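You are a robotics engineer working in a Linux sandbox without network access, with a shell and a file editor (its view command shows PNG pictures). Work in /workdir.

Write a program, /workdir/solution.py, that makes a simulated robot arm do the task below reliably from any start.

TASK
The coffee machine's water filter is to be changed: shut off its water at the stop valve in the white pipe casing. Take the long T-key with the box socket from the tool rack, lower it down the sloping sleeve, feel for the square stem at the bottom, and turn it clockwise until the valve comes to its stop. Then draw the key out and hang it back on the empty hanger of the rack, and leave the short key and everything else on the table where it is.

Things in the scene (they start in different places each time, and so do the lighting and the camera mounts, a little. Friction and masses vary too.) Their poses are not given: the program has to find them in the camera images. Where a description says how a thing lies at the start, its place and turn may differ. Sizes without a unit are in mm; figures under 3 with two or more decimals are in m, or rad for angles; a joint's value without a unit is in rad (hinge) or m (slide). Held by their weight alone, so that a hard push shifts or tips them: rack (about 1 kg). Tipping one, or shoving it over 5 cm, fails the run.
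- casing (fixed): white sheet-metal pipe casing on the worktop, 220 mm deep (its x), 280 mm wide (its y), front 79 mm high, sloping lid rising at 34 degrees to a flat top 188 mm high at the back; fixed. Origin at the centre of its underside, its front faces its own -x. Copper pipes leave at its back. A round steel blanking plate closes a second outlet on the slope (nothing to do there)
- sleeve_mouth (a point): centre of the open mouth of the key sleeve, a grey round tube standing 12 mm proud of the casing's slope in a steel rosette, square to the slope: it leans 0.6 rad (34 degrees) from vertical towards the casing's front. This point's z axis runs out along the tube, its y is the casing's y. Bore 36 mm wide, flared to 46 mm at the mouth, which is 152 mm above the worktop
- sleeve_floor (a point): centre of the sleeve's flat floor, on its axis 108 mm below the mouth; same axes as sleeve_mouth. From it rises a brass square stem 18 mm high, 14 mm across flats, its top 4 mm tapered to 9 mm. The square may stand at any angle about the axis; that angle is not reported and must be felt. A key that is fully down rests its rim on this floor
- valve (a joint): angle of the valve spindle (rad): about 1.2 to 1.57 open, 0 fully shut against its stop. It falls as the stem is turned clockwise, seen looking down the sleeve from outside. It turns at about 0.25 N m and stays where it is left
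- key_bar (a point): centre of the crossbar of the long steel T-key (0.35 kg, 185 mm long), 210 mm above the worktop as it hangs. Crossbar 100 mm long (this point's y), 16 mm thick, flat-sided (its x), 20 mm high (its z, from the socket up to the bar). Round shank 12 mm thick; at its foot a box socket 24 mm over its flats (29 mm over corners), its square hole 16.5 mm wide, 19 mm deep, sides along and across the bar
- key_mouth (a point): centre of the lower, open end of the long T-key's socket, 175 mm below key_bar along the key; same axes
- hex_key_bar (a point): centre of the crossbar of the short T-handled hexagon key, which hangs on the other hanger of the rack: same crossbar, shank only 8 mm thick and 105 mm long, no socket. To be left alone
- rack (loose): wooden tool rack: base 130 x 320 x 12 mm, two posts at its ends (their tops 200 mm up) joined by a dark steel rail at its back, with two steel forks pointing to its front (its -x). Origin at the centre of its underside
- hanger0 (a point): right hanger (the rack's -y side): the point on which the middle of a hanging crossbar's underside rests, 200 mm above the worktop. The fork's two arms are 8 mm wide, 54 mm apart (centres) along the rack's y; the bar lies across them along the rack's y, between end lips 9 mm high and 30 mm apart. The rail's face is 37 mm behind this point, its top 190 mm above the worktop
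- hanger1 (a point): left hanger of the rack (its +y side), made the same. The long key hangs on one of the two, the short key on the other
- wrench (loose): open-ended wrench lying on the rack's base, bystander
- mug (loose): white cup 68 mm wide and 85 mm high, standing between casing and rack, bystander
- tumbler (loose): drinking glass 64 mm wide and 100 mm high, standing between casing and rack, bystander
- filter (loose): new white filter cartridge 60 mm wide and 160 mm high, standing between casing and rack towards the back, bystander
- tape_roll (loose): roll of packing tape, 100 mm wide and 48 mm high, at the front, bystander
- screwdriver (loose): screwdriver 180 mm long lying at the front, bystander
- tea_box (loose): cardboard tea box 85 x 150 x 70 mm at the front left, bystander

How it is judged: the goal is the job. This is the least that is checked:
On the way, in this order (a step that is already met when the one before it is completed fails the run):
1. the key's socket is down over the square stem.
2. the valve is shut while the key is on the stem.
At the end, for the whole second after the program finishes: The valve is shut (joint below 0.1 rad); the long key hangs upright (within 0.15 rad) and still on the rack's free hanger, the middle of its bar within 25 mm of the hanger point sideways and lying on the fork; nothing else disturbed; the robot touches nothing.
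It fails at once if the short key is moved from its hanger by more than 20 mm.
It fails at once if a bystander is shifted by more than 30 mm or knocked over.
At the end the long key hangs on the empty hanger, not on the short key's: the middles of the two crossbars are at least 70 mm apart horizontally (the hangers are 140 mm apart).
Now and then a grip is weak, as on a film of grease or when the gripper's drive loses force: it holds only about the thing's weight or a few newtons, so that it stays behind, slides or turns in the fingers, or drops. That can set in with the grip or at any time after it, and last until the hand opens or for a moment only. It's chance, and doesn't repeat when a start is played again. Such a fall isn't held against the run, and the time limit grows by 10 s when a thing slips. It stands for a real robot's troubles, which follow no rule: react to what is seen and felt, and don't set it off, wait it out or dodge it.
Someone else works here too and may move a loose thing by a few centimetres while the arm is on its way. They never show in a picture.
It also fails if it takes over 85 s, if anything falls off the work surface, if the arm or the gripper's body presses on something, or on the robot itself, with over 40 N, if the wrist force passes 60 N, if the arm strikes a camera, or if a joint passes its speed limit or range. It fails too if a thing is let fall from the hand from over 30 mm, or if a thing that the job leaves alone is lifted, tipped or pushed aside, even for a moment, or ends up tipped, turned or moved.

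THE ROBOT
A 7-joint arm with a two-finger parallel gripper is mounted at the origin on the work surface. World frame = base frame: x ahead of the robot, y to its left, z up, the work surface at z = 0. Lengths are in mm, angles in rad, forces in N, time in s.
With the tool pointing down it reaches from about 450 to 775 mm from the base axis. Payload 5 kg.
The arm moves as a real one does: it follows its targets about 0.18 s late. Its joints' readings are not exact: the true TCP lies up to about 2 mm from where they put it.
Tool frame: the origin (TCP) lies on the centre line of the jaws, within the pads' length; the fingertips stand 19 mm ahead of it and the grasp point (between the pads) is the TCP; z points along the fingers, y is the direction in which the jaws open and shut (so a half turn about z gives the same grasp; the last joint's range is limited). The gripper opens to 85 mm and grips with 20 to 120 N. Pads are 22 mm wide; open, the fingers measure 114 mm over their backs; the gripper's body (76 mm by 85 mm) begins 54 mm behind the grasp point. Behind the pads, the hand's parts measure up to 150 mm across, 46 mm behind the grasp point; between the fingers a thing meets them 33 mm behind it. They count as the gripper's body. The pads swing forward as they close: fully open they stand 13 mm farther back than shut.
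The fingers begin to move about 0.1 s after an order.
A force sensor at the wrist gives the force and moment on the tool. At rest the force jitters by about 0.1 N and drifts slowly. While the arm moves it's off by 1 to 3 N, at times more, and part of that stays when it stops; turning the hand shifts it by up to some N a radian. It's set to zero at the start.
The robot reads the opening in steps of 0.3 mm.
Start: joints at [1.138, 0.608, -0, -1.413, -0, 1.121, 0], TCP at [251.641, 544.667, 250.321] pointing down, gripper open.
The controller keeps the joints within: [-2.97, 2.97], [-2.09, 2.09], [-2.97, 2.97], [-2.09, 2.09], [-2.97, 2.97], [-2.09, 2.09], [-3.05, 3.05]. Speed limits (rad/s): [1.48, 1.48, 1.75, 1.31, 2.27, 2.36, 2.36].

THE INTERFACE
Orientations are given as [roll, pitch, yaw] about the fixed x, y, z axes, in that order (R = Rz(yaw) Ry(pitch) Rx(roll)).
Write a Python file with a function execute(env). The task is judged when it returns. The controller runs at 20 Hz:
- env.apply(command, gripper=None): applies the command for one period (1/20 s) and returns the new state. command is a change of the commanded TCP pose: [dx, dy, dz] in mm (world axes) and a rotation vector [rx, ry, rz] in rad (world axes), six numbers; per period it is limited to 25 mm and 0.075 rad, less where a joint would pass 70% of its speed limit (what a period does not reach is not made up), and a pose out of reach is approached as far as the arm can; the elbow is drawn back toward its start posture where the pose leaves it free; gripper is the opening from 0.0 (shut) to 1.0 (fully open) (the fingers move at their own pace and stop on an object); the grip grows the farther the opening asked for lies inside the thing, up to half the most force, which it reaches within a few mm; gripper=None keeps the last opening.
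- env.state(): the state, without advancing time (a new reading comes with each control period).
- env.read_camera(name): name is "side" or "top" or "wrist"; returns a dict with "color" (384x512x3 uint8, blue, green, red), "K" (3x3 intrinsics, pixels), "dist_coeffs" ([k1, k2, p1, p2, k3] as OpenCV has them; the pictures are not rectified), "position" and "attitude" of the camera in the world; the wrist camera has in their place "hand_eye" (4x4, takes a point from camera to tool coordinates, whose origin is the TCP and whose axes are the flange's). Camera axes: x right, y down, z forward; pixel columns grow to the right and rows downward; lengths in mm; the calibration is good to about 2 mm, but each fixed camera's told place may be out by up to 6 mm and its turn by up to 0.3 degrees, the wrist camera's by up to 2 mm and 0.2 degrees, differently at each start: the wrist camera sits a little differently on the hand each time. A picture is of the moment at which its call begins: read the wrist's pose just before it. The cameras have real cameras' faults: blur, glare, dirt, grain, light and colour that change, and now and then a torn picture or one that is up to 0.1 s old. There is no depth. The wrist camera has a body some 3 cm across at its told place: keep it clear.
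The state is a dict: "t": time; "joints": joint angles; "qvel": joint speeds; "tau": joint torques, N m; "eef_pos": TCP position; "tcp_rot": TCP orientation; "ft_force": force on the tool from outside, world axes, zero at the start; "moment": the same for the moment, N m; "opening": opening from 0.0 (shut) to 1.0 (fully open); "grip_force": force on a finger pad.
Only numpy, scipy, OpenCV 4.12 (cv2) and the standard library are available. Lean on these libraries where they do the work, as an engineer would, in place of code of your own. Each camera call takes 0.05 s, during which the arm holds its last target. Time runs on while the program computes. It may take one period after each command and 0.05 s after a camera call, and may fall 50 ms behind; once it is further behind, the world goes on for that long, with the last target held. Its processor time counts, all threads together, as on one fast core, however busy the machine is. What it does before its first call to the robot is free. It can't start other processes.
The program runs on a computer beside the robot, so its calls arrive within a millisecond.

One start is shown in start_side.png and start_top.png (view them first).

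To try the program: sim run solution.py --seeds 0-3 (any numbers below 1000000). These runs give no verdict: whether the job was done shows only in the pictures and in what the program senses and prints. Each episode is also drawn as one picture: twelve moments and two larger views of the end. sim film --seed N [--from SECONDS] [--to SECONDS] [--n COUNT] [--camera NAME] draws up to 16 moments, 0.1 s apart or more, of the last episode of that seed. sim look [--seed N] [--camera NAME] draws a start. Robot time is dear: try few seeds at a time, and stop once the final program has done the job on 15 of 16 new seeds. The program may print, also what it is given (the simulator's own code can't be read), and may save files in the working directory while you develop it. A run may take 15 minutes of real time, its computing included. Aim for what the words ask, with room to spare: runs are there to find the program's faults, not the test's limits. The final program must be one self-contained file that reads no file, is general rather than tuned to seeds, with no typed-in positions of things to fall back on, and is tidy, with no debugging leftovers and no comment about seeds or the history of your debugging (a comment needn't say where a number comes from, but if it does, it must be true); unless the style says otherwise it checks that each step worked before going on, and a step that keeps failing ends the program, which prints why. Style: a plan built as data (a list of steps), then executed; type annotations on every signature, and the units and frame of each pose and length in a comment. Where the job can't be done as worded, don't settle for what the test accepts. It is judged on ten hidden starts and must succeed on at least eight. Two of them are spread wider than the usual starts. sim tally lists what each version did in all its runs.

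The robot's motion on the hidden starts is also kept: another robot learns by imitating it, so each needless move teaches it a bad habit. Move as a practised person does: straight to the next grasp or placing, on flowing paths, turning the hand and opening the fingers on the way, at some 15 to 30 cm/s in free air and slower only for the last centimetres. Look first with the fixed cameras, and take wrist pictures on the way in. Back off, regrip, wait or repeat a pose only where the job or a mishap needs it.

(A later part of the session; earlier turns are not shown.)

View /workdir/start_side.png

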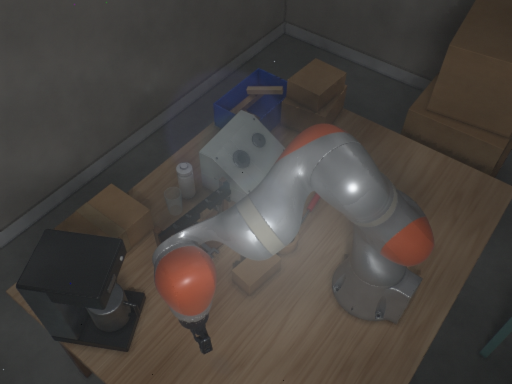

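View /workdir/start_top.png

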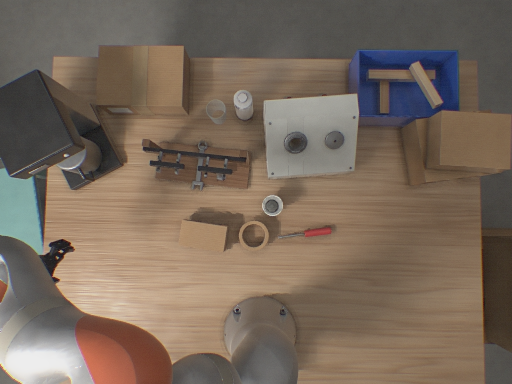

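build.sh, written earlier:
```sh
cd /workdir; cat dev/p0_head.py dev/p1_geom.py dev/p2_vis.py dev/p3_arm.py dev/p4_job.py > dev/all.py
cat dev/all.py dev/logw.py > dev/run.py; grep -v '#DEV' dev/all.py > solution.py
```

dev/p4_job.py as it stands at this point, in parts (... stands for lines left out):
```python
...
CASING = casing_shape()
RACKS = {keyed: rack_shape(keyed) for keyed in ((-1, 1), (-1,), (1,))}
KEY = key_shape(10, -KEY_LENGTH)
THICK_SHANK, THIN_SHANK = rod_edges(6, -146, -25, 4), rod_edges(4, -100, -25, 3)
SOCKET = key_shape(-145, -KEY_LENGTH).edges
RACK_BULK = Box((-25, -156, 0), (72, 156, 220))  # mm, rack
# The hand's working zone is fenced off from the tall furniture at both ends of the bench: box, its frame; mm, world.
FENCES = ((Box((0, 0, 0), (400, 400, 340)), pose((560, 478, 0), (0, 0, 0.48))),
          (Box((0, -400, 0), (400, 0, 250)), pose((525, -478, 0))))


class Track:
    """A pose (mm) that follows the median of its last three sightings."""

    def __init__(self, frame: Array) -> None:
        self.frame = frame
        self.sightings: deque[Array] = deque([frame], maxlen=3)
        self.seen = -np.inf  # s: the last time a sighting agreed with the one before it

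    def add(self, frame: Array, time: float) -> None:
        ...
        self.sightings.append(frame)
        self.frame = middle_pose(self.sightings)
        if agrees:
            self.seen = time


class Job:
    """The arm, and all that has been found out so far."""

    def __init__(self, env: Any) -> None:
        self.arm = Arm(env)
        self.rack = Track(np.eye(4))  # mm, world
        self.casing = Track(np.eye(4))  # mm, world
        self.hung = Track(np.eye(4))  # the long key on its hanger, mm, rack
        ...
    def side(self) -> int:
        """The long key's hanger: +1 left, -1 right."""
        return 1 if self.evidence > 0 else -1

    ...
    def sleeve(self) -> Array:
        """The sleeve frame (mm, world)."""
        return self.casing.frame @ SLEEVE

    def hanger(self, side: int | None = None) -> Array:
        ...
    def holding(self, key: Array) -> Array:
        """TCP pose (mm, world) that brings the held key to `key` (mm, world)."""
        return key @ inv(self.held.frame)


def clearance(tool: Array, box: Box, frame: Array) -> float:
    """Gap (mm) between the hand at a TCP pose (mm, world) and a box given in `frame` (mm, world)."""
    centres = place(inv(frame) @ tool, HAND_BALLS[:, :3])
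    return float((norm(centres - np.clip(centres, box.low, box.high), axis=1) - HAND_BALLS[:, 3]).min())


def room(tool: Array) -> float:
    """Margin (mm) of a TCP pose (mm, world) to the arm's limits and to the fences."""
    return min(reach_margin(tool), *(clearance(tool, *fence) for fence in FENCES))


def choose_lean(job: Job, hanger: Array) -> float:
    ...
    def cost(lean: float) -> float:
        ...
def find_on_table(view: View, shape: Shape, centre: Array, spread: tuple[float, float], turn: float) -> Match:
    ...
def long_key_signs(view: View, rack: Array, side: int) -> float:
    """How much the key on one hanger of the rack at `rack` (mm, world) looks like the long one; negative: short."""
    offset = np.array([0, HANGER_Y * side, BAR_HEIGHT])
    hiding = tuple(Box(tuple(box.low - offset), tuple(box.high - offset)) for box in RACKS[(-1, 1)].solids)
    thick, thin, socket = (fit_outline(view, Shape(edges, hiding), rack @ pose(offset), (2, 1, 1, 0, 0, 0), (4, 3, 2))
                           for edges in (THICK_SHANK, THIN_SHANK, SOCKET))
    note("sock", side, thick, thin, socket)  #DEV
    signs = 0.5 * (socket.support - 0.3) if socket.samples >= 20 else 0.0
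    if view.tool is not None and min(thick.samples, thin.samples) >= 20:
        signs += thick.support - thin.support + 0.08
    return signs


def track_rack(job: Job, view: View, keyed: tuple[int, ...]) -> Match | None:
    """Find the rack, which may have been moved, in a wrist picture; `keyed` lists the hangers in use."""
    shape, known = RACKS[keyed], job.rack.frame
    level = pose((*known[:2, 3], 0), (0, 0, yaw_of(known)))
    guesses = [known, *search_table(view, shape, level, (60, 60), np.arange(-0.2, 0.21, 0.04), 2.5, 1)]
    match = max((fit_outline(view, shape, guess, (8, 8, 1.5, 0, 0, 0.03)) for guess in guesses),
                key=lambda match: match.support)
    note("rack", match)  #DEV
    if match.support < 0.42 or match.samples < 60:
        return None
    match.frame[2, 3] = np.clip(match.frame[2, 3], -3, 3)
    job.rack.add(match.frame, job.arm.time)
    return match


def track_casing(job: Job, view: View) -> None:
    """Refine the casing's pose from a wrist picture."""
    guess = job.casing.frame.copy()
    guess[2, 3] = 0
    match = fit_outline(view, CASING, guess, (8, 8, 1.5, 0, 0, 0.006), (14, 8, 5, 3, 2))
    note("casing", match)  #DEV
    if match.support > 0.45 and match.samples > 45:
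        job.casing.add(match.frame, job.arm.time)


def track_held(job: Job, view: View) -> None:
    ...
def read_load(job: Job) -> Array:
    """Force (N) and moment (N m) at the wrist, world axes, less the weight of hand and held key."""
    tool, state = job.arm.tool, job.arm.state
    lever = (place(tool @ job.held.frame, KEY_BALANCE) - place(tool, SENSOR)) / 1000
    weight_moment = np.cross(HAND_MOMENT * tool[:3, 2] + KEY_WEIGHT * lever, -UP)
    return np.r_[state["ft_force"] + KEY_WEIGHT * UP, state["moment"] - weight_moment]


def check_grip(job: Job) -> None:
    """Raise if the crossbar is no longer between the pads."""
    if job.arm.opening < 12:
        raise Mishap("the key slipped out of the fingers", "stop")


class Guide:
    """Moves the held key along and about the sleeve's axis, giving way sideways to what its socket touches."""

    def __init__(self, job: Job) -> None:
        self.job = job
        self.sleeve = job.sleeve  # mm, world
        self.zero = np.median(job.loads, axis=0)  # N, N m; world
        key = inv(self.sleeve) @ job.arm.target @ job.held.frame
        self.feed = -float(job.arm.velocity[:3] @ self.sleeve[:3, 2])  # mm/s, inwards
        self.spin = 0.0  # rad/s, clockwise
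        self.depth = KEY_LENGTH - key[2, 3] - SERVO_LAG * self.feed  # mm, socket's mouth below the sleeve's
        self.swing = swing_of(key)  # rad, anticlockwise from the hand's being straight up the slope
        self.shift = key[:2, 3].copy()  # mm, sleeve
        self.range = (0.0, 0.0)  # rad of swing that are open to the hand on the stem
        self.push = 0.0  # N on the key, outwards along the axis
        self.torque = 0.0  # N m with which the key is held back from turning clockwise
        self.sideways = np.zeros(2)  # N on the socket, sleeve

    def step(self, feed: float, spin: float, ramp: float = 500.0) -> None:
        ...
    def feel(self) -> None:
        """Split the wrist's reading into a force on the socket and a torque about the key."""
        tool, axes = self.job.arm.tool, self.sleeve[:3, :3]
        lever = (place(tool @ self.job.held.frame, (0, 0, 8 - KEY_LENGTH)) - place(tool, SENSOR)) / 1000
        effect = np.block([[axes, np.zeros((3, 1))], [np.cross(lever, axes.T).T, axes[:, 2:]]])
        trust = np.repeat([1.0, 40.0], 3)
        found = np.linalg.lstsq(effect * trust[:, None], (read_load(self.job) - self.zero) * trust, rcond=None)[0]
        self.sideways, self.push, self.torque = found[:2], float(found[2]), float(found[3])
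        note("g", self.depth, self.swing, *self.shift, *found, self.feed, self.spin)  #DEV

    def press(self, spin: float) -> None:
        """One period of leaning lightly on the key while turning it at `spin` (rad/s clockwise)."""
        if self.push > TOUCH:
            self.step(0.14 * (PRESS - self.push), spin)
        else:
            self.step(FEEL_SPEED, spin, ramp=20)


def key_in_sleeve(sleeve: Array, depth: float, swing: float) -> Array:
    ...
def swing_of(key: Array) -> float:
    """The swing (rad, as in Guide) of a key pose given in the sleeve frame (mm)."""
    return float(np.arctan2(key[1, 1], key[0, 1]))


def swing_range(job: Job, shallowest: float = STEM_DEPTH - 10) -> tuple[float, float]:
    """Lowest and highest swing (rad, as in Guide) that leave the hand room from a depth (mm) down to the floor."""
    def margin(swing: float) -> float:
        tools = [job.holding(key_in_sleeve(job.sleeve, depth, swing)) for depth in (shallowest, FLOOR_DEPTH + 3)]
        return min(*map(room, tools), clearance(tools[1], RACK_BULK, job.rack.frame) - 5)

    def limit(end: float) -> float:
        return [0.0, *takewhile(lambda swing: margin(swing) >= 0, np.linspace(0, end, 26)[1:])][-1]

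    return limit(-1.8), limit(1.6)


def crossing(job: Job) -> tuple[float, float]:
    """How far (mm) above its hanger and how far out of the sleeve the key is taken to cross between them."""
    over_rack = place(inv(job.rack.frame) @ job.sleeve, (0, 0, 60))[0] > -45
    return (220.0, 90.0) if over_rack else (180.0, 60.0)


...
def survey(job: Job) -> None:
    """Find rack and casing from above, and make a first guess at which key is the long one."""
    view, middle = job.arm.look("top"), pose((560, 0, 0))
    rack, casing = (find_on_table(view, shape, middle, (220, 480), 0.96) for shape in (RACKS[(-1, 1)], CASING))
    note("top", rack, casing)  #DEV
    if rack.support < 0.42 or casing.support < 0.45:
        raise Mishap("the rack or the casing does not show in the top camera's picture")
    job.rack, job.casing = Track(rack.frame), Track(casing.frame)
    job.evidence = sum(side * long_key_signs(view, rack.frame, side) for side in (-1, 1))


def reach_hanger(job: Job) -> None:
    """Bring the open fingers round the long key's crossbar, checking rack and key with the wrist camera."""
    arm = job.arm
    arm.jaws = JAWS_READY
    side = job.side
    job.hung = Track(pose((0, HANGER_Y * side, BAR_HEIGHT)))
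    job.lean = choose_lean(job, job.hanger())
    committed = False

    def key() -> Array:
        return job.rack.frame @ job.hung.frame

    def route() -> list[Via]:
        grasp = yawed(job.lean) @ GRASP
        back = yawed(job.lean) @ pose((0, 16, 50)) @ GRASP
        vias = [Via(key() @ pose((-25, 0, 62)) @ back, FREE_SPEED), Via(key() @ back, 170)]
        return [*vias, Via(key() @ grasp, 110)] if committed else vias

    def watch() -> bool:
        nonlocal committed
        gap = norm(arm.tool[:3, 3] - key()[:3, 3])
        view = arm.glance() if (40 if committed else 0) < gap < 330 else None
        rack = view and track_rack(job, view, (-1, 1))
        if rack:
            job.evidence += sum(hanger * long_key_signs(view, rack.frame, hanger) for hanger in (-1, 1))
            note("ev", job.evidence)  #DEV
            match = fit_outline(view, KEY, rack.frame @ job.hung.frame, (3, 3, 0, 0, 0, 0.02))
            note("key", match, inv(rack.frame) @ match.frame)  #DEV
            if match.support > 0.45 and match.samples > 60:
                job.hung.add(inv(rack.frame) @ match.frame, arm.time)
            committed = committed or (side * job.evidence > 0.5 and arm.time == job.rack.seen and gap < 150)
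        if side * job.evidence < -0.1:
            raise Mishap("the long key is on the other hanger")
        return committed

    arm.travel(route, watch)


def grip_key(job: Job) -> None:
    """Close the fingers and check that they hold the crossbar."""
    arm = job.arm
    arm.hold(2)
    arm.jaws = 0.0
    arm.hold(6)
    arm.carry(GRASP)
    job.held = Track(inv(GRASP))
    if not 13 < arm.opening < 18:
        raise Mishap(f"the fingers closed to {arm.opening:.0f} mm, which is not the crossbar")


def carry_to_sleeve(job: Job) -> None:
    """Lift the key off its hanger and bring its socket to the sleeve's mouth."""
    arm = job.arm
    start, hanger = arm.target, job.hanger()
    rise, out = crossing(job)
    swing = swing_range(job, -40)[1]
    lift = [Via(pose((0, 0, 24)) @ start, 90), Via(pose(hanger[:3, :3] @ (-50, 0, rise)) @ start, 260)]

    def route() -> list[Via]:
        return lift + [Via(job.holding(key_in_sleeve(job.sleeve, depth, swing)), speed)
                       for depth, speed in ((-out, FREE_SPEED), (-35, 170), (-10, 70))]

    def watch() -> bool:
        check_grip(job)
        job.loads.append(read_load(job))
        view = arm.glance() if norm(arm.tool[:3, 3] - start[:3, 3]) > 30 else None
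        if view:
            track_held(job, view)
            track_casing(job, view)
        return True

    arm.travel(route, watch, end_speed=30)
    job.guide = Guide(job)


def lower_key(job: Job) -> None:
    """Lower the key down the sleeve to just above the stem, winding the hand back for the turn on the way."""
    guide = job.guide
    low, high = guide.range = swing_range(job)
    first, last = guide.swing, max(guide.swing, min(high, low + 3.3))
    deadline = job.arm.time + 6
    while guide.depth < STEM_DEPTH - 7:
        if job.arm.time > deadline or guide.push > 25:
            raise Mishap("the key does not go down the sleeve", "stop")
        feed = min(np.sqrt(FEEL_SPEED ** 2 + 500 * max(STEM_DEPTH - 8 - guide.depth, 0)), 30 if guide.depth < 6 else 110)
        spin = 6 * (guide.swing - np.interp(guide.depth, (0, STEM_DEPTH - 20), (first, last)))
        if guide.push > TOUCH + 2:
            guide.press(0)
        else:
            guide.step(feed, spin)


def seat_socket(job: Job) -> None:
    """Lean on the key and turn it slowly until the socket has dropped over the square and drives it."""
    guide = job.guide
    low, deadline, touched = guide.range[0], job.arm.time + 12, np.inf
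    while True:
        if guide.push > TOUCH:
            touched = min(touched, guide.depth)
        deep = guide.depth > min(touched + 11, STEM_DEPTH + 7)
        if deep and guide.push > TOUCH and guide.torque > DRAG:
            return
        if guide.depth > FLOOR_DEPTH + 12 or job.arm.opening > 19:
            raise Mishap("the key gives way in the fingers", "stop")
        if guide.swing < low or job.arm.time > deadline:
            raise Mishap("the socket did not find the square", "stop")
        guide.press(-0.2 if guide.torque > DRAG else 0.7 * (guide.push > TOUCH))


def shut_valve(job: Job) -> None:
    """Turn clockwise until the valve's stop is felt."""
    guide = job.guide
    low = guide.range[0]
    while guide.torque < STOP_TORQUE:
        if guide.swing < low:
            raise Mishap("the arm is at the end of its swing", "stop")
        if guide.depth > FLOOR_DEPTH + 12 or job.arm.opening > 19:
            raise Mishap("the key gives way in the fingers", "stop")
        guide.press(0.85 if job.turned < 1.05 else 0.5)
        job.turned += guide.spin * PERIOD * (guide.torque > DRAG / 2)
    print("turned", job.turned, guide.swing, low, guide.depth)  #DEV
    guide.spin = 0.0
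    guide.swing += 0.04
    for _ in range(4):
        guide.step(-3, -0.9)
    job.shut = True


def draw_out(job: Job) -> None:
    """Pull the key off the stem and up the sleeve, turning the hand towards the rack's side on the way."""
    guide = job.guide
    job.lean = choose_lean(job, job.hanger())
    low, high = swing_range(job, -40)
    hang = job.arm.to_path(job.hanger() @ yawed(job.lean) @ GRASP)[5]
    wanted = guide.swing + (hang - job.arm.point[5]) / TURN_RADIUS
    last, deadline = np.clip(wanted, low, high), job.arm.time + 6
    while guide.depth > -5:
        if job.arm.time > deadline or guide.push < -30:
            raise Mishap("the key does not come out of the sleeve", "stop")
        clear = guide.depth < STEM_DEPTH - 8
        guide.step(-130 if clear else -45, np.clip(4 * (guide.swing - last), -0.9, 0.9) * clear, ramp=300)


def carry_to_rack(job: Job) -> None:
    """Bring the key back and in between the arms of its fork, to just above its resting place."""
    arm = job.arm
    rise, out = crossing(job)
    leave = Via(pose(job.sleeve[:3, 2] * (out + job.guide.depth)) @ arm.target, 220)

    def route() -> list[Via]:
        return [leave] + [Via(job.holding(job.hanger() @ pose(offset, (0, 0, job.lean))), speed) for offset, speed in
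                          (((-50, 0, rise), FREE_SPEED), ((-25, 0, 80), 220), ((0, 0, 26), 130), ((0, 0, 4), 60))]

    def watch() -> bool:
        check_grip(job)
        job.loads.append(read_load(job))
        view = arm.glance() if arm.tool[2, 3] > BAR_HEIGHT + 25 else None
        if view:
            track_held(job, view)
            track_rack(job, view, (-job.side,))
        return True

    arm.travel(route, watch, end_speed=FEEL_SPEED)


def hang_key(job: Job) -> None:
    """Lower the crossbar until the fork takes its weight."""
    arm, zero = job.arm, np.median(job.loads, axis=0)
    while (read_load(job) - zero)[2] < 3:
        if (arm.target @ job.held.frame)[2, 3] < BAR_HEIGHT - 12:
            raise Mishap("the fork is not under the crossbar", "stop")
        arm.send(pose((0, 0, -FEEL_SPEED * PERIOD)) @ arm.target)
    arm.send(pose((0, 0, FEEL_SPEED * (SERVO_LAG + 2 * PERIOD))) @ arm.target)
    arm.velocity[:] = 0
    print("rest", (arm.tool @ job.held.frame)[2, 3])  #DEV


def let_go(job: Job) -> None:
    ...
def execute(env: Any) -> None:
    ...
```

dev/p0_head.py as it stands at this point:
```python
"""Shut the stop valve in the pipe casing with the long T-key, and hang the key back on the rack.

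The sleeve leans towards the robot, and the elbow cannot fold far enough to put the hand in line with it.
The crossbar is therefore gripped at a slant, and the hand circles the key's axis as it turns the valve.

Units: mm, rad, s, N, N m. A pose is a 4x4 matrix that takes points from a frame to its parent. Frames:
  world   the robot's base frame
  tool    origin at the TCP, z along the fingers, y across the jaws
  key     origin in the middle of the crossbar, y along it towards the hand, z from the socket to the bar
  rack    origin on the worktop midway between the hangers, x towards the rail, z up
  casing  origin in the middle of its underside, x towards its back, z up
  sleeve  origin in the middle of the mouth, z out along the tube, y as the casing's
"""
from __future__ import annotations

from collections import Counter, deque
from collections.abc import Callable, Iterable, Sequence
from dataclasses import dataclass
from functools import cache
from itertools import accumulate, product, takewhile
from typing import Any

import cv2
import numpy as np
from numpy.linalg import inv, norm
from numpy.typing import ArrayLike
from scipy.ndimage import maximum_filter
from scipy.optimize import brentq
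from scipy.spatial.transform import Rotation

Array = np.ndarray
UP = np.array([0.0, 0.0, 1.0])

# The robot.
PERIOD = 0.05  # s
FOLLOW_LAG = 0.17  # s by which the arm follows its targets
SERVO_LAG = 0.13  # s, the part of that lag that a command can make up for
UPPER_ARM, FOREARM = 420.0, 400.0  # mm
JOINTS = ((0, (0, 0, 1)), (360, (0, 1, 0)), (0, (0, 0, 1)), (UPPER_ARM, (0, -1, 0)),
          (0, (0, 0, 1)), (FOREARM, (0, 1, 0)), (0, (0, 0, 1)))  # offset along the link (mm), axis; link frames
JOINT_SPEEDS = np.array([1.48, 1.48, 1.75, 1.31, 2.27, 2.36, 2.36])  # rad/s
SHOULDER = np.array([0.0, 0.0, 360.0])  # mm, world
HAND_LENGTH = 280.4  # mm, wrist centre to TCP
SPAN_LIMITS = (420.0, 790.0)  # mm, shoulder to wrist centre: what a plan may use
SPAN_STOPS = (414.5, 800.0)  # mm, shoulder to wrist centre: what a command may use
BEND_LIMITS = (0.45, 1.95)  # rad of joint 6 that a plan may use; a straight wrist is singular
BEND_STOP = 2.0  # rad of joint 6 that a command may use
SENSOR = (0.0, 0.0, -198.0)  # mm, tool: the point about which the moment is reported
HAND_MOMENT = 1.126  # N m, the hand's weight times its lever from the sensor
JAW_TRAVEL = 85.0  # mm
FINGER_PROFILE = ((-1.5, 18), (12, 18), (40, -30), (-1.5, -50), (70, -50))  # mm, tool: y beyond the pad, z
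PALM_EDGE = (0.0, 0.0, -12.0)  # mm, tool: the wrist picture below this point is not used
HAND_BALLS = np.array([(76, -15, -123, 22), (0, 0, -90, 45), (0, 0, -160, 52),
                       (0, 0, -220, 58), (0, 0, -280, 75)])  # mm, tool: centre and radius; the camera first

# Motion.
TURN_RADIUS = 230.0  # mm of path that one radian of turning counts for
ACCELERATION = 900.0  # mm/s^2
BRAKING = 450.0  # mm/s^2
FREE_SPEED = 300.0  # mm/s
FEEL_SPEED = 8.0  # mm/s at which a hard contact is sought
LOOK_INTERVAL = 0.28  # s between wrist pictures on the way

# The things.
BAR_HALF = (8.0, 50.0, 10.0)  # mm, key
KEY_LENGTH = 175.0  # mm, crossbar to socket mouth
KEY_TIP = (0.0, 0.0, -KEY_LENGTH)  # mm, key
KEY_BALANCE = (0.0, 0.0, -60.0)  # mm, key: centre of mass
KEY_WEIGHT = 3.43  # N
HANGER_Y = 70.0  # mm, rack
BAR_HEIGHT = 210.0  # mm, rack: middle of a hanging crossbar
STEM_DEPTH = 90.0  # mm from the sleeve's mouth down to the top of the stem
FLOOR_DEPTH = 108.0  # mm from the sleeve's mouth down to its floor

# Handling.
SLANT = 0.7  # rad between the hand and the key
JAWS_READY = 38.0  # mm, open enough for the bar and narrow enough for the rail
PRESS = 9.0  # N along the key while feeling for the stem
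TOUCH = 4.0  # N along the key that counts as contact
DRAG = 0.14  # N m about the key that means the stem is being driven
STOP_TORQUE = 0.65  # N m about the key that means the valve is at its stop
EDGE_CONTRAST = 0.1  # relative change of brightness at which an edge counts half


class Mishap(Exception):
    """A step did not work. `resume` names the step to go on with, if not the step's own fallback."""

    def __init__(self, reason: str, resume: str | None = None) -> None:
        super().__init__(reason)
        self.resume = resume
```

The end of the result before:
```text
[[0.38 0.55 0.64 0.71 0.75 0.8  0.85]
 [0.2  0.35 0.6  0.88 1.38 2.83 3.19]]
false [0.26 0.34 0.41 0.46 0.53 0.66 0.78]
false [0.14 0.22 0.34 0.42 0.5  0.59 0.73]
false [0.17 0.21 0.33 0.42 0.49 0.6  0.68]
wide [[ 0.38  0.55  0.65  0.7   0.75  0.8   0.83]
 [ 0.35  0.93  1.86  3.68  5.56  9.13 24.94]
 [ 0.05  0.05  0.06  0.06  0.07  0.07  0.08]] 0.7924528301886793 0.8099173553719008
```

```bash
cd /workdir; cat > dev/p4_job.py <<'E'
# ---------------------------------------------------------------- what is known about the scene

CASING = casing_shape()
RACKS = {keyed: rack_shape(keyed) for keyed in ((-1, 1), (-1,), (1,))}
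KEY, KEY_TOP = key_shape(KEY_LENGTH), key_shape(60)
THICK_SHANK, THIN_SHANK = rod_edges(6, -145, -25, 4), rod_edges(4, -100, -25, 3)
SOCKET = box_edges(SOCKET_BOX, 3)
RACK_BULK = Box((-25, -156, 0), (72, 156, 220))  # mm, rack
# The hand's working zone is fenced off from the tall furniture at the bench's ends: box, its frame (mm, world).
FENCES = ((Box((0, 0, 0), (400, 400, 340)), pose((560, 478, 0), (0, 0, 0.48))),
          (Box((0, -400, 0), (400, 0, 250)), pose((525, -478, 0))))


class Track:
    """A pose (mm) that follows the median of its last three sightings."""

    def __init__(self, frame: Array) -> None:
        self.frame = frame
        self.sightings: deque[Array] = deque([frame], maxlen=3)
        self.seen = -np.inf  # s: the last time a sighting agreed with the pose
        self.misses = 0  # pictures in a row that did not show the thing

    def add(self, frame: Array, time: float) -> None:
        """Take in a sighting (mm, same parent frame) made at `time` (s)."""
        self.sightings.append(frame)
        self.frame = middle_pose(self.sightings)
        if norm(place(frame, KEY_TIP) - place(self.sightings[-2], KEY_TIP)) < 7:
            self.seen = time


class Job:
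    """The arm, and all that has been found out so far."""

    def __init__(self, env: Any) -> None:
        self.arm = Arm(env)
        self.rack = Track(np.eye(4))  # mm, world
        self.casing = Track(np.eye(4))  # mm, world
        self.held = Track(inv(GRASP))  # the key in the hand, mm, tool
        self.evidence = 0.0  # for the long key's being on the left hanger; negative for the right
        self.identified = False  # the long key has been picked up, so its hanger is known for sure
        self.loads: deque[Array] = deque(maxlen=8)  # recent readings in free air: N, N m; world
        self.guide: Guide | None = None
        self.turned = 0.0  # rad the valve has been driven
        self.stops = 0  # times the valve has been felt to stop
        self.shut = False

    @property
    def side(self) -> int:
        """The long key's hanger: +1 left, -1 right."""
        return 1 if self.evidence > 0 else -1

    @property
    def sleeve(self) -> Array:
        """The sleeve frame (mm, world)."""
        return self.casing.frame @ SLEEVE

    @property
    def hanger(self) -> Array:
        """Pose (mm, world) of the long key when it hangs true on its hanger."""
        return self.rack.frame @ pose((0, HANGER_Y * self.side, BAR_HEIGHT))

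    @property
    def key(self) -> Array:
        """Pose (mm, world) of the held key."""
        return self.arm.tool @ self.held.frame

    @property
    def slip(self) -> tuple[float, float]:
        """How far the key has slid (mm) and turned (rad) in the fingers."""
        moved = GRASP @ self.held.frame
        return float(norm(moved[:3, 3])), float(norm(turn_between(np.eye(4), moved)))

    def holding(self, key: Array) -> Array:
        """TCP pose (mm, world) that brings the held key to `key` (mm, world)."""
        return key @ inv(self.held.frame)


def clearance(tool: Array, box: Box, frame: Array) -> float:
    """Gap (mm) between the hand at a TCP pose (mm, world) and a box given in `frame` (mm, world)."""
    centres = place(inv(frame) @ tool, HAND_BALLS[:, :3])
    return float((norm(centres - np.clip(centres, box.low, box.high), axis=1) - HAND_BALLS[:, 3]).min())


def room(tool: Array) -> float:
    """Margin (mm) of a TCP pose (mm, world) to the arm's limits and to the fences."""
    return min(reach_margin(tool), *(clearance(tool, *fence) for fence in FENCES))


def choose_lean(job: Job, grasp: Array) -> Array:
    """No turn or half a turn about the hanging key: whichever leaves the hand room with the least turning.

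    `grasp`: TCP pose (mm) in the key frame.
    """
    def cost(lean: Array) -> float:
        tool = job.hanger @ lean @ grasp
        margin = min(room(tool), room(pose((0, 0, 120)) @ tool) + 15)
        return abs(job.arm.to_path(tool)[5] - job.arm.point[5]) + 100 * max(0.0, 15 - margin)
    return min((yawed(0), yawed(np.pi)), key=cost)


def crossing(job: Job) -> tuple[float, float]:
    """How far (mm) above its hanger and how far out of the sleeve the key is taken to cross between them."""
    over_rack = place(inv(job.rack.frame) @ job.sleeve, (0, 0, 60))[0] > -45
    return (220.0, 90.0) if over_rack else (185.0, 60.0)


# ---------------------------------------------------------------- seeing

def find_on_table(view: View, shape: Shape) -> Match:
    """A thing's best match in the top camera's picture, anywhere within the arm's reach."""
    guesses = search_table(view, shape, pose((560, 0, 0)), (220, 480), np.arange(-0.96, 0.97, 0.06), 5, 3)
    return best_fit(view, shape, guesses, (15, 15, 1, 0, 0, 0.1), (4, 3, 2, 2))


def long_key_signs(view: View, rack: Array, side: int) -> float:
    """How much the key on one hanger of the rack at `rack` (mm, world) looks like the long one; negative: short."""
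    offset = np.array([0, HANGER_Y * side, BAR_HEIGHT])
    hiding = tuple(Box(tuple(box.low - offset), tuple(box.high - offset)) for box in RACKS[(-1, 1)].solids)
    thick, thin, socket = (fit_outline(view, Shape(edges, hiding), rack @ pose(offset), (2, 1, 1, 0, 0, 0), (4, 3, 2))
                           for edges in (THICK_SHANK, THIN_SHANK, SOCKET))
    note("sock", side, thick, thin, socket)  #DEV
    signs = 0.5 * (socket.support - 0.3) if socket.samples >= 20 else 0.0
    if view.tool is not None and min(thick.samples, thin.samples) >= 20:
        signs += thick.support - thin.support + 0.08
    return signs


def track_rack(job: Job, view: View, keyed: tuple[int, ...]) -> Match | None:
    """Find the rack, which may have been moved, in a wrist picture; `keyed` lists the hangers in use."""
    shape, known = RACKS[keyed], job.rack.frame
    level = pose((*known[:2, 3], 0), (0, 0, yaw_of(known)))
    guesses = [known, *search_table(view, shape, level, (65, 65), np.arange(-0.24, 0.25, 0.04), 2.5, 2)]
    match = best_fit(view, shape, guesses, (8, 8, 1.5, 0, 0, 0.03))
    note("rack", match)  #DEV
    if match.support < 0.46 or match.samples < 75:
        return None
    match.frame[2, 3] = np.clip(match.frame[2, 3], -2, 2)
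    job.rack.add(match.frame, job.arm.time)
    return match


def find_hung_key(view: View, hanger: Array) -> Match:
    """The long key's best match around its place on a hanger (mm, world)."""
    return best_fit(view, KEY, (hanger @ pose((0, shift, 0)) for shift in (0, -11, 11)), (4, 4, 0, 0, 0, 0.04))


def track_casing(job: Job, view: View) -> None:
    """Refine the casing's pose from a wrist picture."""
    guess = job.casing.frame.copy()
    guess[2, 3] = 0
    match = fit_outline(view, CASING, guess, (8, 8, 1.5, 0, 0, 0.006), (16, 8, 5, 3, 2))
    note("casing", match)  #DEV
    if match.support > 0.5 and match.samples > 45:
        job.casing.add(match.frame, job.arm.time)


def track_held(job: Job, view: View, shape: Shape = KEY) -> None:
    """Follow the key's pose in the hand in a wrist picture, and mask the key in that picture."""
    held, slack = job.held, (1, 2, 3, 0.03 * (shape is KEY), 0, 0)
    key = view.tool @ held.frame
    match = fit_outline(view, shape, key, slack, (8, 5, 3, 2))
    turns = np.arange(-0.56, 0.36, 0.07) if held.misses >= 2 and shape is KEY else [0.0]
    slid = best_fit(view, shape, (key @ pose((0, 0, -drop), (turn, 0, 0))
                                  for drop, turn in product((0, 7, 14, 21), turns)), slack, (8, 4, 2))
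    if slid.support > match.support + 0.08 and slid.samples > 0.6 * match.samples:
        match = slid
    note("held", match, inv(view.tool) @ match.frame)  #DEV
    held.misses = held.misses + 1 if match.support < 0.56 else 0
    if not held.misses:
        in_hand = inv(view.tool) @ match.frame
        job.arm.camera_error += 0.5 * in_hand[1, 3]
        in_hand[1, 3] = 0
        held.add(in_hand, job.arm.time)
    view.hide_key(view.tool @ held.frame)


# ---------------------------------------------------------------- feeling

def read_load(job: Job) -> Array:
    """Force (N) and moment (N m) at the wrist, world axes, less the weight of hand and held key."""
    tool, state = job.arm.tool, job.arm.state
    lever = (place(job.key, KEY_BALANCE) - place(tool, SENSOR)) / 1000
    weight_moment = np.cross(HAND_MOMENT * tool[:3, 2] + KEY_WEIGHT * lever, -UP)
    return np.r_[state["ft_force"] + KEY_WEIGHT * UP, state["moment"] - weight_moment]


def check_grip(job: Job) -> None:
    """Raise if the crossbar is no longer between the pads."""
    if job.arm.opening < 12:
        raise Mishap("the key slipped out of the fingers", "look for the key")


def check_way(job: Job) -> None:
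    """Recoil and raise if hand or key has run into something."""
    arm = job.arm
    if norm(arm.state["ft_force"]) > 18:
        arm.velocity = -arm.velocity
        arm.advance(arm.velocity * PERIOD)
        arm.hold(4)
        raise Mishap("something is in the way")


def key_in_sleeve(sleeve: Array, depth: float, swing: float, tilt: ArrayLike = (0, 0)) -> Array:
    """Pose (mm, world) of a key with its socket on the axis of `sleeve` (mm, world); the rest as in Guide."""
    return sleeve @ pose((0, 0, -depth), (*tilt, 0)) @ pose((0, 0, KEY_LENGTH), (0, 0, swing - np.pi / 2))


def swing_of(key: Array) -> float:
    """The swing (rad, as in Guide) of a key pose given in the sleeve frame (mm)."""
    return float(np.arctan2(key[1, 1], key[0, 1]))


def swing_range(job: Job, shallowest: float = STEM_DEPTH - 10) -> tuple[float, float]:
    """Lowest and highest swing (rad, as in Guide) that leave the hand room from a depth (mm) down to the floor."""
    def fits(swing: float) -> bool:
        high, low = (job.holding(key_in_sleeve(job.sleeve, depth, swing)) for depth in (shallowest, FLOOR_DEPTH + 3))
        return min(room(high), room(low), clearance(low, RACK_BULK, job.rack.frame) - 5) >= 0

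    low, high = ([0.0, *takewhile(fits, np.linspace(0, end, 26)[1:])][-1] for end in (-1.8, 1.6))
    return low, high


class Guide:
    """Moves the held key along and about the sleeve's axis, giving way sideways to what its socket touches."""

    def __init__(self, job: Job) -> None:
        self.job = job
        self.sleeve = job.sleeve  # mm, world
        self.zero = np.median(job.loads, axis=0)  # N, N m; world
        self.low, self.high = swing_range(job)  # rad of swing that are open to the hand on the stem
        key = inv(self.sleeve) @ job.arm.target @ job.held.frame
        tip = place(key, KEY_TIP)
        self.feed = -float(job.arm.velocity[:3] @ self.sleeve[:3, 2])  # mm/s, inwards
        self.spin = 0.0  # rad/s, clockwise
        self.depth = -tip[2] - SERVO_LAG * self.feed  # mm, the socket's mouth below the sleeve's
        self.swing = swing_of(key)  # rad, anticlockwise from the hand's being straight up the slope
        self.shift = tip[:2]  # mm, sleeve
        self.tilt = np.cross(UP, key[:3, 2])[:2]  # rad about the sleeve's x and y; fades out
        self.push = 0.0  # N on the key, outwards along the axis
        self.torque = 0.0  # N m with which the key is held back from turning clockwise
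        self.sideways = np.zeros(2)  # N on the socket, sleeve

    def step(self, feed: float, spin: float, ramp: float = 500.0) -> None:
        """One period at `feed` (mm/s inwards; taken up at `ramp` mm/s^2) and `spin` (rad/s clockwise)."""
        self.feed = float(np.clip(feed, min(self.feed, 0) - ramp * PERIOD - 4, max(self.feed, 0) + ramp * PERIOD))
        self.spin += float(np.clip(spin - self.spin, -0.4, 0.2))
        self.depth += self.feed * PERIOD
        self.swing -= self.spin * PERIOD
        self.tilt = unit(self.tilt) * max(norm(self.tilt) - 0.25 * PERIOD, 0)
        give = unit(self.sideways) * np.clip(norm(self.sideways) - 0.8, 0, 5)
        self.shift = np.clip(self.shift + 2.5 * give * PERIOD, -15, 15)
        axis = self.sleeve @ pose((*self.shift, 0))
        self.job.arm.send(self.job.holding(
            key_in_sleeve(axis, self.depth + SERVO_LAG * self.feed, self.swing, self.tilt)))
        check_grip(self.job)
        self.feel()

    def feel(self) -> None:
        """Split the wrist's reading into a force on the socket and a torque about the key."""
        axes = self.sleeve[:3, :3]
        lever = (place(self.job.key, (0, 0, 8 - KEY_LENGTH)) - place(self.job.arm.tool, SENSOR)) / 1000
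        effect = np.block([[axes, np.zeros((3, 1))], [np.cross(lever, axes.T).T, axes[:, 2:]]])
        trust = np.repeat([1.0, 40.0], 3)
        found = np.linalg.lstsq(effect * trust[:, None], (read_load(self.job) - self.zero) * trust, rcond=None)[0]
        self.sideways, self.push, self.torque = found[:2], float(found[2]), float(found[3])
        note("g", self.depth, self.swing, *self.shift, *found, self.feed, self.spin)  #DEV

    def press(self, spin: float) -> None:
        """One period of leaning lightly on the key while turning it at `spin` (rad/s clockwise)."""
        if self.push > TOUCH:
            self.step(0.14 * (PRESS - self.push), spin)
        else:
            self.step(FEEL_SPEED, spin, ramp=20)

    def check_hold(self, deepest: float) -> None:
        """Raise if the jaws are being prised open, or the hand has sunk deeper (mm) than the key can go."""
        if self.depth > deepest or self.job.arm.opening > 19:
            raise Mishap("the key gives way in the fingers", "take the key from the sleeve")

    def unload(self) -> None:
        """Stop turning and ease back inside the square's play, until the key is no longer twisted."""
        self.spin = 0.0
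        self.swing += 0.04
        for _ in range(4):
            self.step(-1.5, -1.0)
        for _ in range(4):
            if self.torque > DRAG:
                self.step(-1.5, 0)

    def draw_speed(self) -> float:
        """Feed (mm/s, negative) for drawing the key up: slow on the stem, and slower while it sticks."""
        return -(45 if self.depth > STEM_DEPTH - 8 else 140) * float(np.clip((22 + self.push) / 16, 0, 1))


# ---------------------------------------------------------------- the steps of the job

def survey(job: Job) -> None:
    """Find rack and casing from above, and make a first guess at which key is the long one."""
    view = job.arm.look("top")
    rack, casing = find_on_table(view, RACKS[(-1, 1)]), find_on_table(view, CASING)
    note("top", rack, casing)  #DEV
    if rack.support < 0.52 or casing.support < 0.55:
        job.arm.hold(3)
        raise Mishap("the rack or the casing does not show in the top camera's picture")
    job.rack, job.casing = Track(rack.frame), Track(casing.frame)
    job.evidence = sum(side * long_key_signs(view, rack.frame, side) for side in (-1, 1))


def reach_hanger(job: Job) -> None:
    """Bring the open fingers round the long key's crossbar, checking rack and key with the wrist camera."""
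    arm, side, lean = job.arm, job.side, choose_lean(job, GRASP)
    hung = Track(np.eye(4))  # the key, mm, relative to its true place on the hanger
    arm.jaws, sure = JAWS_READY, False
    approach = [(pose((-25, 0, 112)) @ lean @ pose((0, 16, 0)), FREE_SPEED), (lean @ pose((0, 16, 50)), 170),
                (lean, 110)]

    def route() -> list[Via]:
        return [Via(job.hanger @ hung.frame @ offset @ GRASP, speed) for offset, speed in approach[:2 + sure]]

    def watch() -> bool:
        nonlocal sure
        check_way(job)
        gap = norm(arm.tool[:3, 3] - job.hanger[:3, 3])
        view = arm.glance() if (35 if sure else 0) < gap < 330 else None
        rack = view and track_rack(job, view, (-1, 1))
        if rack:
            if not job.identified:
                job.evidence += sum(hanger * long_key_signs(view, rack.frame, hanger) for hanger in (-1, 1))
            hanger = rack.frame @ pose((0, HANGER_Y * side, BAR_HEIGHT))
            key = find_hung_key(view, hanger)
            note("key", key, inv(hanger) @ key.frame); note("ev", job.evidence)  #DEV
            if key.support > 0.45 and key.samples > 50 and job.identified:
                hung.add(inv(hanger) @ key.frame, arm.time)
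            known = hung.seen == arm.time if job.identified else side * job.evidence > 0.5
            sure = sure or bool(known and job.rack.seen == arm.time and gap < 150)
        if job.side != side:
            raise Mishap("the long key is on the other hanger", "reach for the key")
        return sure

    arm.travel(route, watch)


def close_on_bar(job: Job) -> None:
    """Close the fingers and check that they hold the crossbar."""
    arm = job.arm
    arm.hold(2)
    arm.jaws = 0.0
    arm.hold(3 + round(arm.opening / 12))
    arm.carry(GRASP)
    job.held = Track(inv(GRASP))
    if not 13 < arm.opening < 18:
        raise Mishap(f"the fingers closed to {arm.opening:.0f} mm, which is not the crossbar")


def grip_key(job: Job) -> str | None:
    """Grip the hanging key. With the valve already shut, that is only to hang it better."""
    close_on_bar(job)
    job.identified = True
    return "set the key right" if job.shut else None


def watch_key(job: Job, look: bool) -> View | None:
    """The checks of each period in which the key is carried; returns the wrist picture if one was taken."""
    check_grip(job)
    check_way(job)
    job.loads.append(read_load(job))
    view = job.arm.glance() if look else None
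    if view:
        track_held(job, view)
    return view


def carry_to_sleeve(job: Job) -> None:
    """Lift the key off its hanger and bring its socket to the sleeve's mouth."""
    arm, (rise, out), swing = job.arm, crossing(job), swing_range(job, -40)[1]
    start, ahead = arm.target, -job.hanger[:3, 0]
    lift = [Via(pose(forward * ahead + height * UP) @ start, speed)
            for forward, height, speed in ((0, 15, 90), (0, 100, 240), (45, rise, 260))]
    sure, arrived = False, np.inf

    def route() -> list[Via]:
        entry = ((-out, FREE_SPEED), (-35, 170), (-10, 70))
        return lift + [Via(job.holding(key_in_sleeve(job.sleeve, depth, swing)), speed)
                       for depth, speed in entry[:2 + sure]]

    def watch() -> bool:
        nonlocal sure, arrived
        view = watch_key(job, norm(arm.tool[:3, 3] - start[:3, 3]) > 20)
        if view:
            track_casing(job, view)
        if job.slip[1] > 0.15:
            raise Mishap("the key has turned in the fingers", "carry the key to the rack")
        if norm(place(job.key, KEY_TIP) - job.sleeve[:3, 3]) < 150:
            arrived = min(arrived, arm.time)
            sure = sure or bool(arm.time - min(job.casing.seen, job.held.seen) < 0.7 or arm.time - arrived > 3)
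        return sure

    arm.travel(route, watch, end_speed=30)
    job.guide = Guide(job)


def lower_key(job: Job) -> str | None:
    """Lower the key down the sleeve to just above the stem, winding the hand back for the turn on the way."""
    guide, deadline = job.guide, job.arm.time + 5
    swings = guide.swing, min(guide.high, max(guide.swing, guide.low + 3.3))
    while guide.depth < STEM_DEPTH - 7:
        if job.arm.time > deadline:
            raise Mishap("the key does not go down the sleeve")
        if guide.push > TOUCH + 2:
            guide.press(0)
        else:
            braking = np.sqrt(FEEL_SPEED ** 2 + 500 * max(STEM_DEPTH - 8 - guide.depth, 0))
            spin = 6 * (guide.swing - np.interp(guide.depth, (0, STEM_DEPTH - 20), swings))
            guide.step(min(braking, 30 if guide.depth < 6 else 110), np.clip(spin, -0.9, 0.9))
    return "take the key from the sleeve" if job.slip[0] > 6 else None


def seat_socket(job: Job) -> None:
    """Lean on the key and turn it slowly until the socket has dropped over the square and drives it."""
    guide, deadline, touched = job.guide, job.arm.time + 12, np.inf
    while True:
        if guide.push > TOUCH:
            touched = min(touched, guide.depth)
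            if guide.torque > DRAG and guide.depth > min(touched + 11, STEM_DEPTH + 8):
                return
        guide.check_hold(FLOOR_DEPTH + 8)
        if guide.swing < guide.low or job.arm.time > deadline:
            raise Mishap("the socket did not take hold of the square")
        guide.press(-0.2 if guide.torque > DRAG else 0.7 * (guide.push > TOUCH))


def shut_valve(job: Job) -> str | None:
    """Turn clockwise until the valve's stop is felt, or the hand has to wind back for a second go."""
    guide = job.guide
    floor, start, running = guide.depth, guide.swing, deque([0.25], maxlen=15)
    while guide.torque < max(STOP_TORQUE, np.median(running) + 0.3):
        guide.check_hold(floor + 4 if floor > FLOOR_DEPTH - 6 else FLOOR_DEPTH + 8)
        if guide.swing < guide.low:
            return "wind back"
        running.append(min(guide.torque, 0.6))
        guide.press(0.85 if job.turned < 1.05 else 0.5)
        job.turned += guide.spin * PERIOD * (guide.torque > DRAG / 2)
    print("turned", job.turned, guide.swing, guide.low, guide.depth)  #DEV
    job.stops += 1
    if job.turned < 1.0 and job.stops < 2:
        raise Mishap(f"the key stuck after only {start - guide.swing:.1f} rad")
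    job.shut = True
    guide.unload()
    return None


def draw_out(job: Job) -> str | None:
    """Pull the key off the stem and up the sleeve, turning the hand towards the rack's side on the way."""
    arm, guide = job.arm, job.guide
    hang = arm.to_path(job.holding(job.hanger @ choose_lean(job, GRASP)))
    last = np.clip(guide.swing + (hang[5] - arm.point[5]) / TURN_RADIUS, *swing_range(job, -40))
    deadline = arm.time + 6
    while guide.depth > -5:
        if arm.time > deadline:
            raise Mishap("the key does not come out of the sleeve")
        clear = guide.depth < STEM_DEPTH - 8
        guide.step(guide.draw_speed(), np.clip(4 * (guide.swing - last), -0.9, 0.9) * clear, ramp=300)
        view = arm.glance() if clear else None
        if view:
            track_held(job, view, KEY_TOP)
            if job.slip[0] > 7:
                raise Mishap("the key slides in the fingers", "set the key down in the sleeve")
    return None


def carry_to_rack(job: Job) -> None:
    """Bring the key back and in between the arms of its fork, to just above its resting place."""
    arm, (rise, out), lean = job.arm, crossing(job), choose_lean(job, inv(job.held.frame))
    tip = place(inv(job.sleeve) @ arm.target @ job.held.frame, KEY_TIP)
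    leave = [Via(pose(job.sleeve[:3, 2] * (out - tip[2])) @ arm.target, 220)] if norm(tip) < out else []
    approach = (((-50, 0, rise), FREE_SPEED), ((-42, 0, 125), 240), ((-22, 0, 70), 200), ((0, 0, 26), 130),
                ((0, 0, 4), 60))
    sure, arrived = False, np.inf

    def route() -> list[Via]:
        return leave + [Via(job.holding(job.hanger @ pose(offset) @ lean), speed)
                        for offset, speed in approach[:5 if sure else 2]]

    def watch() -> bool:
        nonlocal sure, arrived
        offset = place(inv(job.hanger), job.key[:3, 3])
        view = watch_key(job, offset[2] > 25)
        if view:
            track_rack(job, view, (-job.side,))
        if norm(offset[:2]) < 130:
            arrived = min(arrived, arm.time)
            held = arm.time - job.held.seen < 1.5 or arm.time - arrived > 2.5
            sure = sure or bool(held and (arm.time - job.rack.seen < 0.7 or arm.time - arrived > 4))
        return sure

    arm.travel(route, watch, end_speed=FEEL_SPEED)


def hang_key(job: Job) -> None:
    """Lower the crossbar until the fork takes its weight."""
    arm, zero = job.arm, np.median(job.loads, axis=0)
    while (read_load(job) - zero)[2] < 2.5 and job.key[2, 3] > BAR_HEIGHT - 7:
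        check_grip(job)
        arm.send(pose((0, 0, -FEEL_SPEED * PERIOD)) @ arm.target)
    print("rest", job.key[2, 3])  #DEV
    if (read_load(job) - zero)[2] < 1.2:
        raise Mishap("the fork does not take the key's weight")
    arm.send(pose((0, 0, FEEL_SPEED * (SERVO_LAG + 2 * PERIOD))) @ arm.target)
    arm.carry(GRASP)


def back_off(job: Job) -> None:
    """Open the fingers and lift them clear."""
    arm = job.arm
    arm.jaws = JAWS_READY
    arm.hold(5)
    arm.carry(UPRIGHT)
    away = pose((0, 0, 45)) @ arm.target @ pose((0, 0, -30))
    arm.travel(lambda: [Via(away, 200)])
    arm.hold(3)


def let_go(job: Job) -> str | None:
    """Let go of the hung key and check that it lies on its fork."""
    back_off(job)
    for _ in range(3):
        view = job.arm.look("wrist")
        rack = track_rack(job, view, (-1, 1))
        hanger = rack.frame @ pose((0, HANGER_Y * job.side, BAR_HEIGHT)) if rack else job.hanger
        key = find_hung_key(view, hanger)
        offset = place(inv(hanger), key.frame[:3, 3])
        print("end", key.support, offset)  #DEV
        if key.support > 0.4 and abs(offset[0]) < 10 and abs(offset[1]) < 18:
            return None if job.shut else "reach for the key"
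    raise Mishap("the key does not hang as it should")


# ---------------------------------------------------------------- the steps that mend a mishap

def wind_back(job: Job) -> None:
    """Lift the socket off the stem and turn the hand back by a quarter turn, to take the square afresh."""
    guide, deadline = job.guide, job.arm.time + 8
    goal = min(guide.swing + np.pi / 2 + 0.15, guide.high)
    guide.unload()
    while guide.depth > STEM_DEPTH - 7 or guide.swing < goal - 0.02:
        if job.arm.time > deadline:
            raise Mishap("the key does not come off the stem")
        spin = np.clip(5 * (guide.swing - goal), -1.2, 0) * (guide.depth < STEM_DEPTH - 5)
        guide.step(max(guide.draw_speed(), 6 * (STEM_DEPTH - 9 - guide.depth)), spin, ramp=300)


def leave_mouth(job: Job) -> None:
    """Draw back from a failed try at the sleeve's mouth, look again, and come in afresh."""
    arm = job.arm
    tip = place(inv(job.sleeve) @ job.key, KEY_TIP)
    back = pose(job.sleeve[:3, 2] * max(30 - tip[2], 10)) @ arm.target
    arm.travel(lambda: [Via(back, 100)])
    for _ in range(4):
        arm.hold(2)
        track_casing(job, watch_key(job, True) or arm.look("wrist"))
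    swing = swing_range(job, -40)[1]
    entry = [Via(job.holding(key_in_sleeve(job.sleeve, depth, swing)), 100) for depth in (-35, -10)]
    arm.travel(lambda: entry, end_speed=20)
    job.guide = Guide(job)


def set_down_in_sleeve(job: Job) -> None:
    """Lower a sliding key again, until it is all but resting on the stem."""
    job.arm.hold(2)
    guide = job.guide = Guide(job)
    while guide.depth < STEM_DEPTH - 12 and guide.push < TOUCH:
        guide.step(np.sqrt(FEEL_SPEED ** 2 + 300 * max(STEM_DEPTH - 22 - guide.depth, 0)), 0)


def take_from_sleeve(job: Job) -> str:
    """Open the fingers, find the key where it leans in the sleeve, and grip it afresh."""
    arm, sleeve = job.arm, job.sleeve
    last = swing_of(inv(sleeve) @ job.key)
    arm.jaws = 75.0
    arm.hold(5)
    arm.carry(GRASP)
    hover = key_in_sleeve(sleeve, STEM_DEPTH - 25, last, (0, -0.06)) @ GRASP
    arm.travel(lambda: [Via(hover, 150)])
    arm.hold(4)
    view = arm.look("wrist")
    guesses = (key_in_sleeve(sleeve, depth, last + turn, (0, -RESTING_TILT))
               for depth, turn in product((STEM_DEPTH + 2, FLOOR_DEPTH), np.arange(-0.9, 0.91, 0.1)))
    match = best_fit(view, KEY_TOP, guesses, (4, 4, 2, 0.01, 0.01, 0.06), (12, 8, 4, 2, 2))
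    found = inv(sleeve) @ match.frame
    note("rest", match); print("in sleeve", match.support, match.samples, found[:3, 3], swing_of(found), last)  #DEV
    if match.support < 0.45:
        raise Mishap("the key does not show in the sleeve")
    depth = float(np.clip(KEY_LENGTH - 1 - found[2, 3], STEM_DEPTH - 3, FLOOR_DEPTH + 3))
    # The closing jaws stand the key up across its bar, so the hand follows only its lean along the bar.
    along = unit(found[:2, 1])
    tilt = np.array([-along[1], along[0]]) * (found[:2, 3] @ along) / KEY_LENGTH
    grasp = key_in_sleeve(sleeve, depth, swing_of(found), tilt) @ GRASP
    arm.travel(lambda: [Via(pose(sleeve[:3, 2] * 18) @ grasp, 150), Via(grasp, 70)])
    close_on_bar(job)
    guide = job.guide = Guide(job)
    while norm(guide.tilt) > 0:
        guide.step(-3, 0)
    return "draw the key out" if job.shut and depth < STEM_DEPTH + 9 else "seat the socket"


def look_for_key(job: Job) -> str:
    """Tell from where the key was lost whether it has stayed in the sleeve or on its hanger."""
    job.arm.hold(4)
    tip, bar = place(inv(job.sleeve) @ job.key, KEY_TIP), place(inv(job.hanger), job.key[:3, 3])
    if norm(tip[:2]) < 25 and tip[2] < 45:
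        return "take the key from the sleeve"
    if norm(bar[:2]) < 25:
        return "back off"
    raise Mishap("the key has fallen clear of sleeve and hanger")


def set_key_right(job: Job) -> None:
    """Lift a key that hangs badly a little, and bring it over the middle of its fork."""
    arm, lean = job.arm, choose_lean(job, GRASP)
    vias = [Via(pose((0, 0, 20)) @ arm.target, 80),
            *(Via(job.holding(job.hanger @ pose((0, 0, height)) @ lean), 60) for height in (22, 4))]
    arm.travel(lambda: vias, lambda: watch_key(job, False) is None, end_speed=FEEL_SPEED)


# ---------------------------------------------------------------- the plan

@dataclass(frozen=True)
class Step:
    """One step of the plan. Its action may return the name of a step to go on with in place of `then`."""
    name: str
    action: Callable[[Job], str | None]
    then: str | None  # the step that follows; None ends the job
    fallback: str | None  # the step that follows a mishap; None gives up


PLAN = [
    Step("survey the bench", survey, "reach for the key", "survey the bench"),
    Step("reach for the key", reach_hanger, "grip the key", "back off"),
    Step("grip the key", grip_key, "carry the key to the sleeve", "back off"),
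    Step("carry the key to the sleeve", carry_to_sleeve, "lower the key", "try the mouth again"),
    Step("lower the key", lower_key, "seat the socket", "try the mouth again"),
    Step("seat the socket", seat_socket, "shut the valve", "wind back"),
    Step("shut the valve", shut_valve, "draw the key out", "wind back"),
    Step("draw the key out", draw_out, "carry the key to the rack", "draw the key out"),
    Step("carry the key to the rack", carry_to_rack, "hang the key", "carry the key to the rack"),
    Step("hang the key", hang_key, "let go", "carry the key to the rack"),
    Step("let go", let_go, None, "reach for the key"),
    # Taken only when needed.
    Step("wind back", wind_back, "seat the socket", "take the key from the sleeve"),
    Step("try the mouth again", leave_mouth, "lower the key", "try the mouth again"),
    Step("set the key down in the sleeve", set_down_in_sleeve, "take the key from the sleeve", None),
    Step("take the key from the sleeve", take_from_sleeve, "seat the socket", "take the key from the sleeve"),
    Step("look for the key", look_for_key, None, None),
    Step("back off", back_off, "reach for the key", None),
    Step("set the key right", set_key_right, "hang the key", "back off"),
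]
MOST_TRIES = 5


def execute(env: Any) -> None:
    """Work through the plan until the job is done, or a step has been tried too often."""
    cv2.setNumThreads(1)
    job, steps, tries = Job(env), {step.name: step for step in PLAN}, Counter()
    name: str | None = PLAN[0].name
    while name:
        step = steps[name]
        tries[name] += 1
        if tries[name] > MOST_TRIES:
            print(f"Giving up: '{name}' has been tried {MOST_TRIES} times.")
            break
        note("step", name)  #DEV
        try:
            name = step.action(job) or step.then
            if name is None:
                print("The valve is shut and the key hangs on its hanger.")
        except Mishap as mishap:
            name = mishap.resume or step.fallback
            print(f"{job.arm.time:.1f} s, {step.name}: {mishap}. Next: {name or 'giving up'}.")
    job.arm.hold(2)
E
sed -i 's/^FLOOR_DEPTH = .*/&\nRESTING_TILT = 0.13  # rad by which a key that is let go in the sleeve leans down the slope/' dev/p0_head.py
sh dev/build.sh; rm data/run_*; sim run dev/run.py --seeds 2,3,8,9,10,11 | grep -v drawn
```

```text
seed 2: ran (27.03 s, 0.43 s of it while the program computed)
  peaks (forces smoothed over 0.04 s; joint_speed as a share of its limit): {'wrist_N': 18.77, 'joint_speed': 0.53}
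  printed:
    turned 1.4624999999999984 -0.49519290257195764 -1.8 104.50061366298043
    rest 211.24378192957911
    end 0.4116097390651703 [ 7.75143986e-01  2.26190266e+00 -1.34946276e-10]
    The valve is shut and the key hangs on its hanger.
    LOG 333_13048
seed 3: ran (52.51 s, 0.21 s of it while the program computed)
  peaks (forces smoothed over 0.04 s; joint_speed as a share of its limit): {'wrist_N': 17.48, 'joint_speed': 0.48}
  printed:
    24.8 s, seat the socket: the socket did not take hold of the square. Next: wind back.
    32.8 s, seat the socket: the socket did not take hold of the square. Next: wind back.
    40.9 s, seat the socket: the socket did not take hold of the square. Next: wind back.
    49.0 s, seat the socket: the socket did not take hold of the square. Next: wind back.
    Giving up: 'seat the socket' has been tried 5 times.
    LOG 165_13057
seed 8: ran (23.8 s, 0.2 s of it while the program computed)
  peaks (forces smoothed over 0.04 s; joint_speed as a share of its limit): {'wrist_N': 19.19, 'joint_speed': 0.44}
  printed:
    turned 1.4874999999999983 -1.6889774348503424 -1.8 105.16987397451898
    rest 210.6542748924674
    end 0.5554341077804565 [-4.37336207e-02  5.88434325e-01  3.25144356e-11]
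    The valve is shut and the key hangs on its hanger.
    LOG 248_12954
seed 9: ran (25.45 s, 0.2 s of it while the program computed)
  peaks (forces smoothed over 0.04 s; joint_speed as a share of its limit): {'wrist_N': 13.94, 'joint_speed': 0.55}
  printed:
    turned 1.6374999999999977 -0.8024998988260197 -1.7280000000000002 105.38890968918734
    rest 211.2951620864868
    end 0.5715992450714111 [-1.63785256e+00  1.19946252e+00  1.61946900e-10]
    The valve is shut and the key hangs on its hanger.
    LOG 156_13042
seed 10: ran (22.03 s, 0.18 s of it while the program computed)
  peaks (forces smoothed over 0.04 s; joint_speed as a share of its limit): {'wrist_N': 16.69, 'joint_speed': 0.52}
  printed:
    turned 1.4374999999999984 -0.38136609244175596 -1.8 102.80372452315859
    rest 211.3794532915488
    end 0.4155864715576172 [-1.05210959e+00  1.02906356e+00  3.69198006e-11]
    The valve is shut and the key hangs on its hanger.
    LOG 66_13098
seed 11: ran (23.5 s, 0.2 s of it while the program computed)
  peaks (forces smoothed over 0.04 s; joint_speed as a share of its limit): {'wrist_N': 21.89, 'joint_speed': 0.52}
  printed:
    turned 1.6374999999999977 -0.8375025515889079 -1.4400000000000002 104.253652093285
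    rest 211.46202777117117
    end 0.47300106287002563 [-6.10789391e-01  1.70323317e+00  6.78710421e-11]
    The valve is shut and the key hangs on its hanger.
    LOG 82_13101
6 run
```

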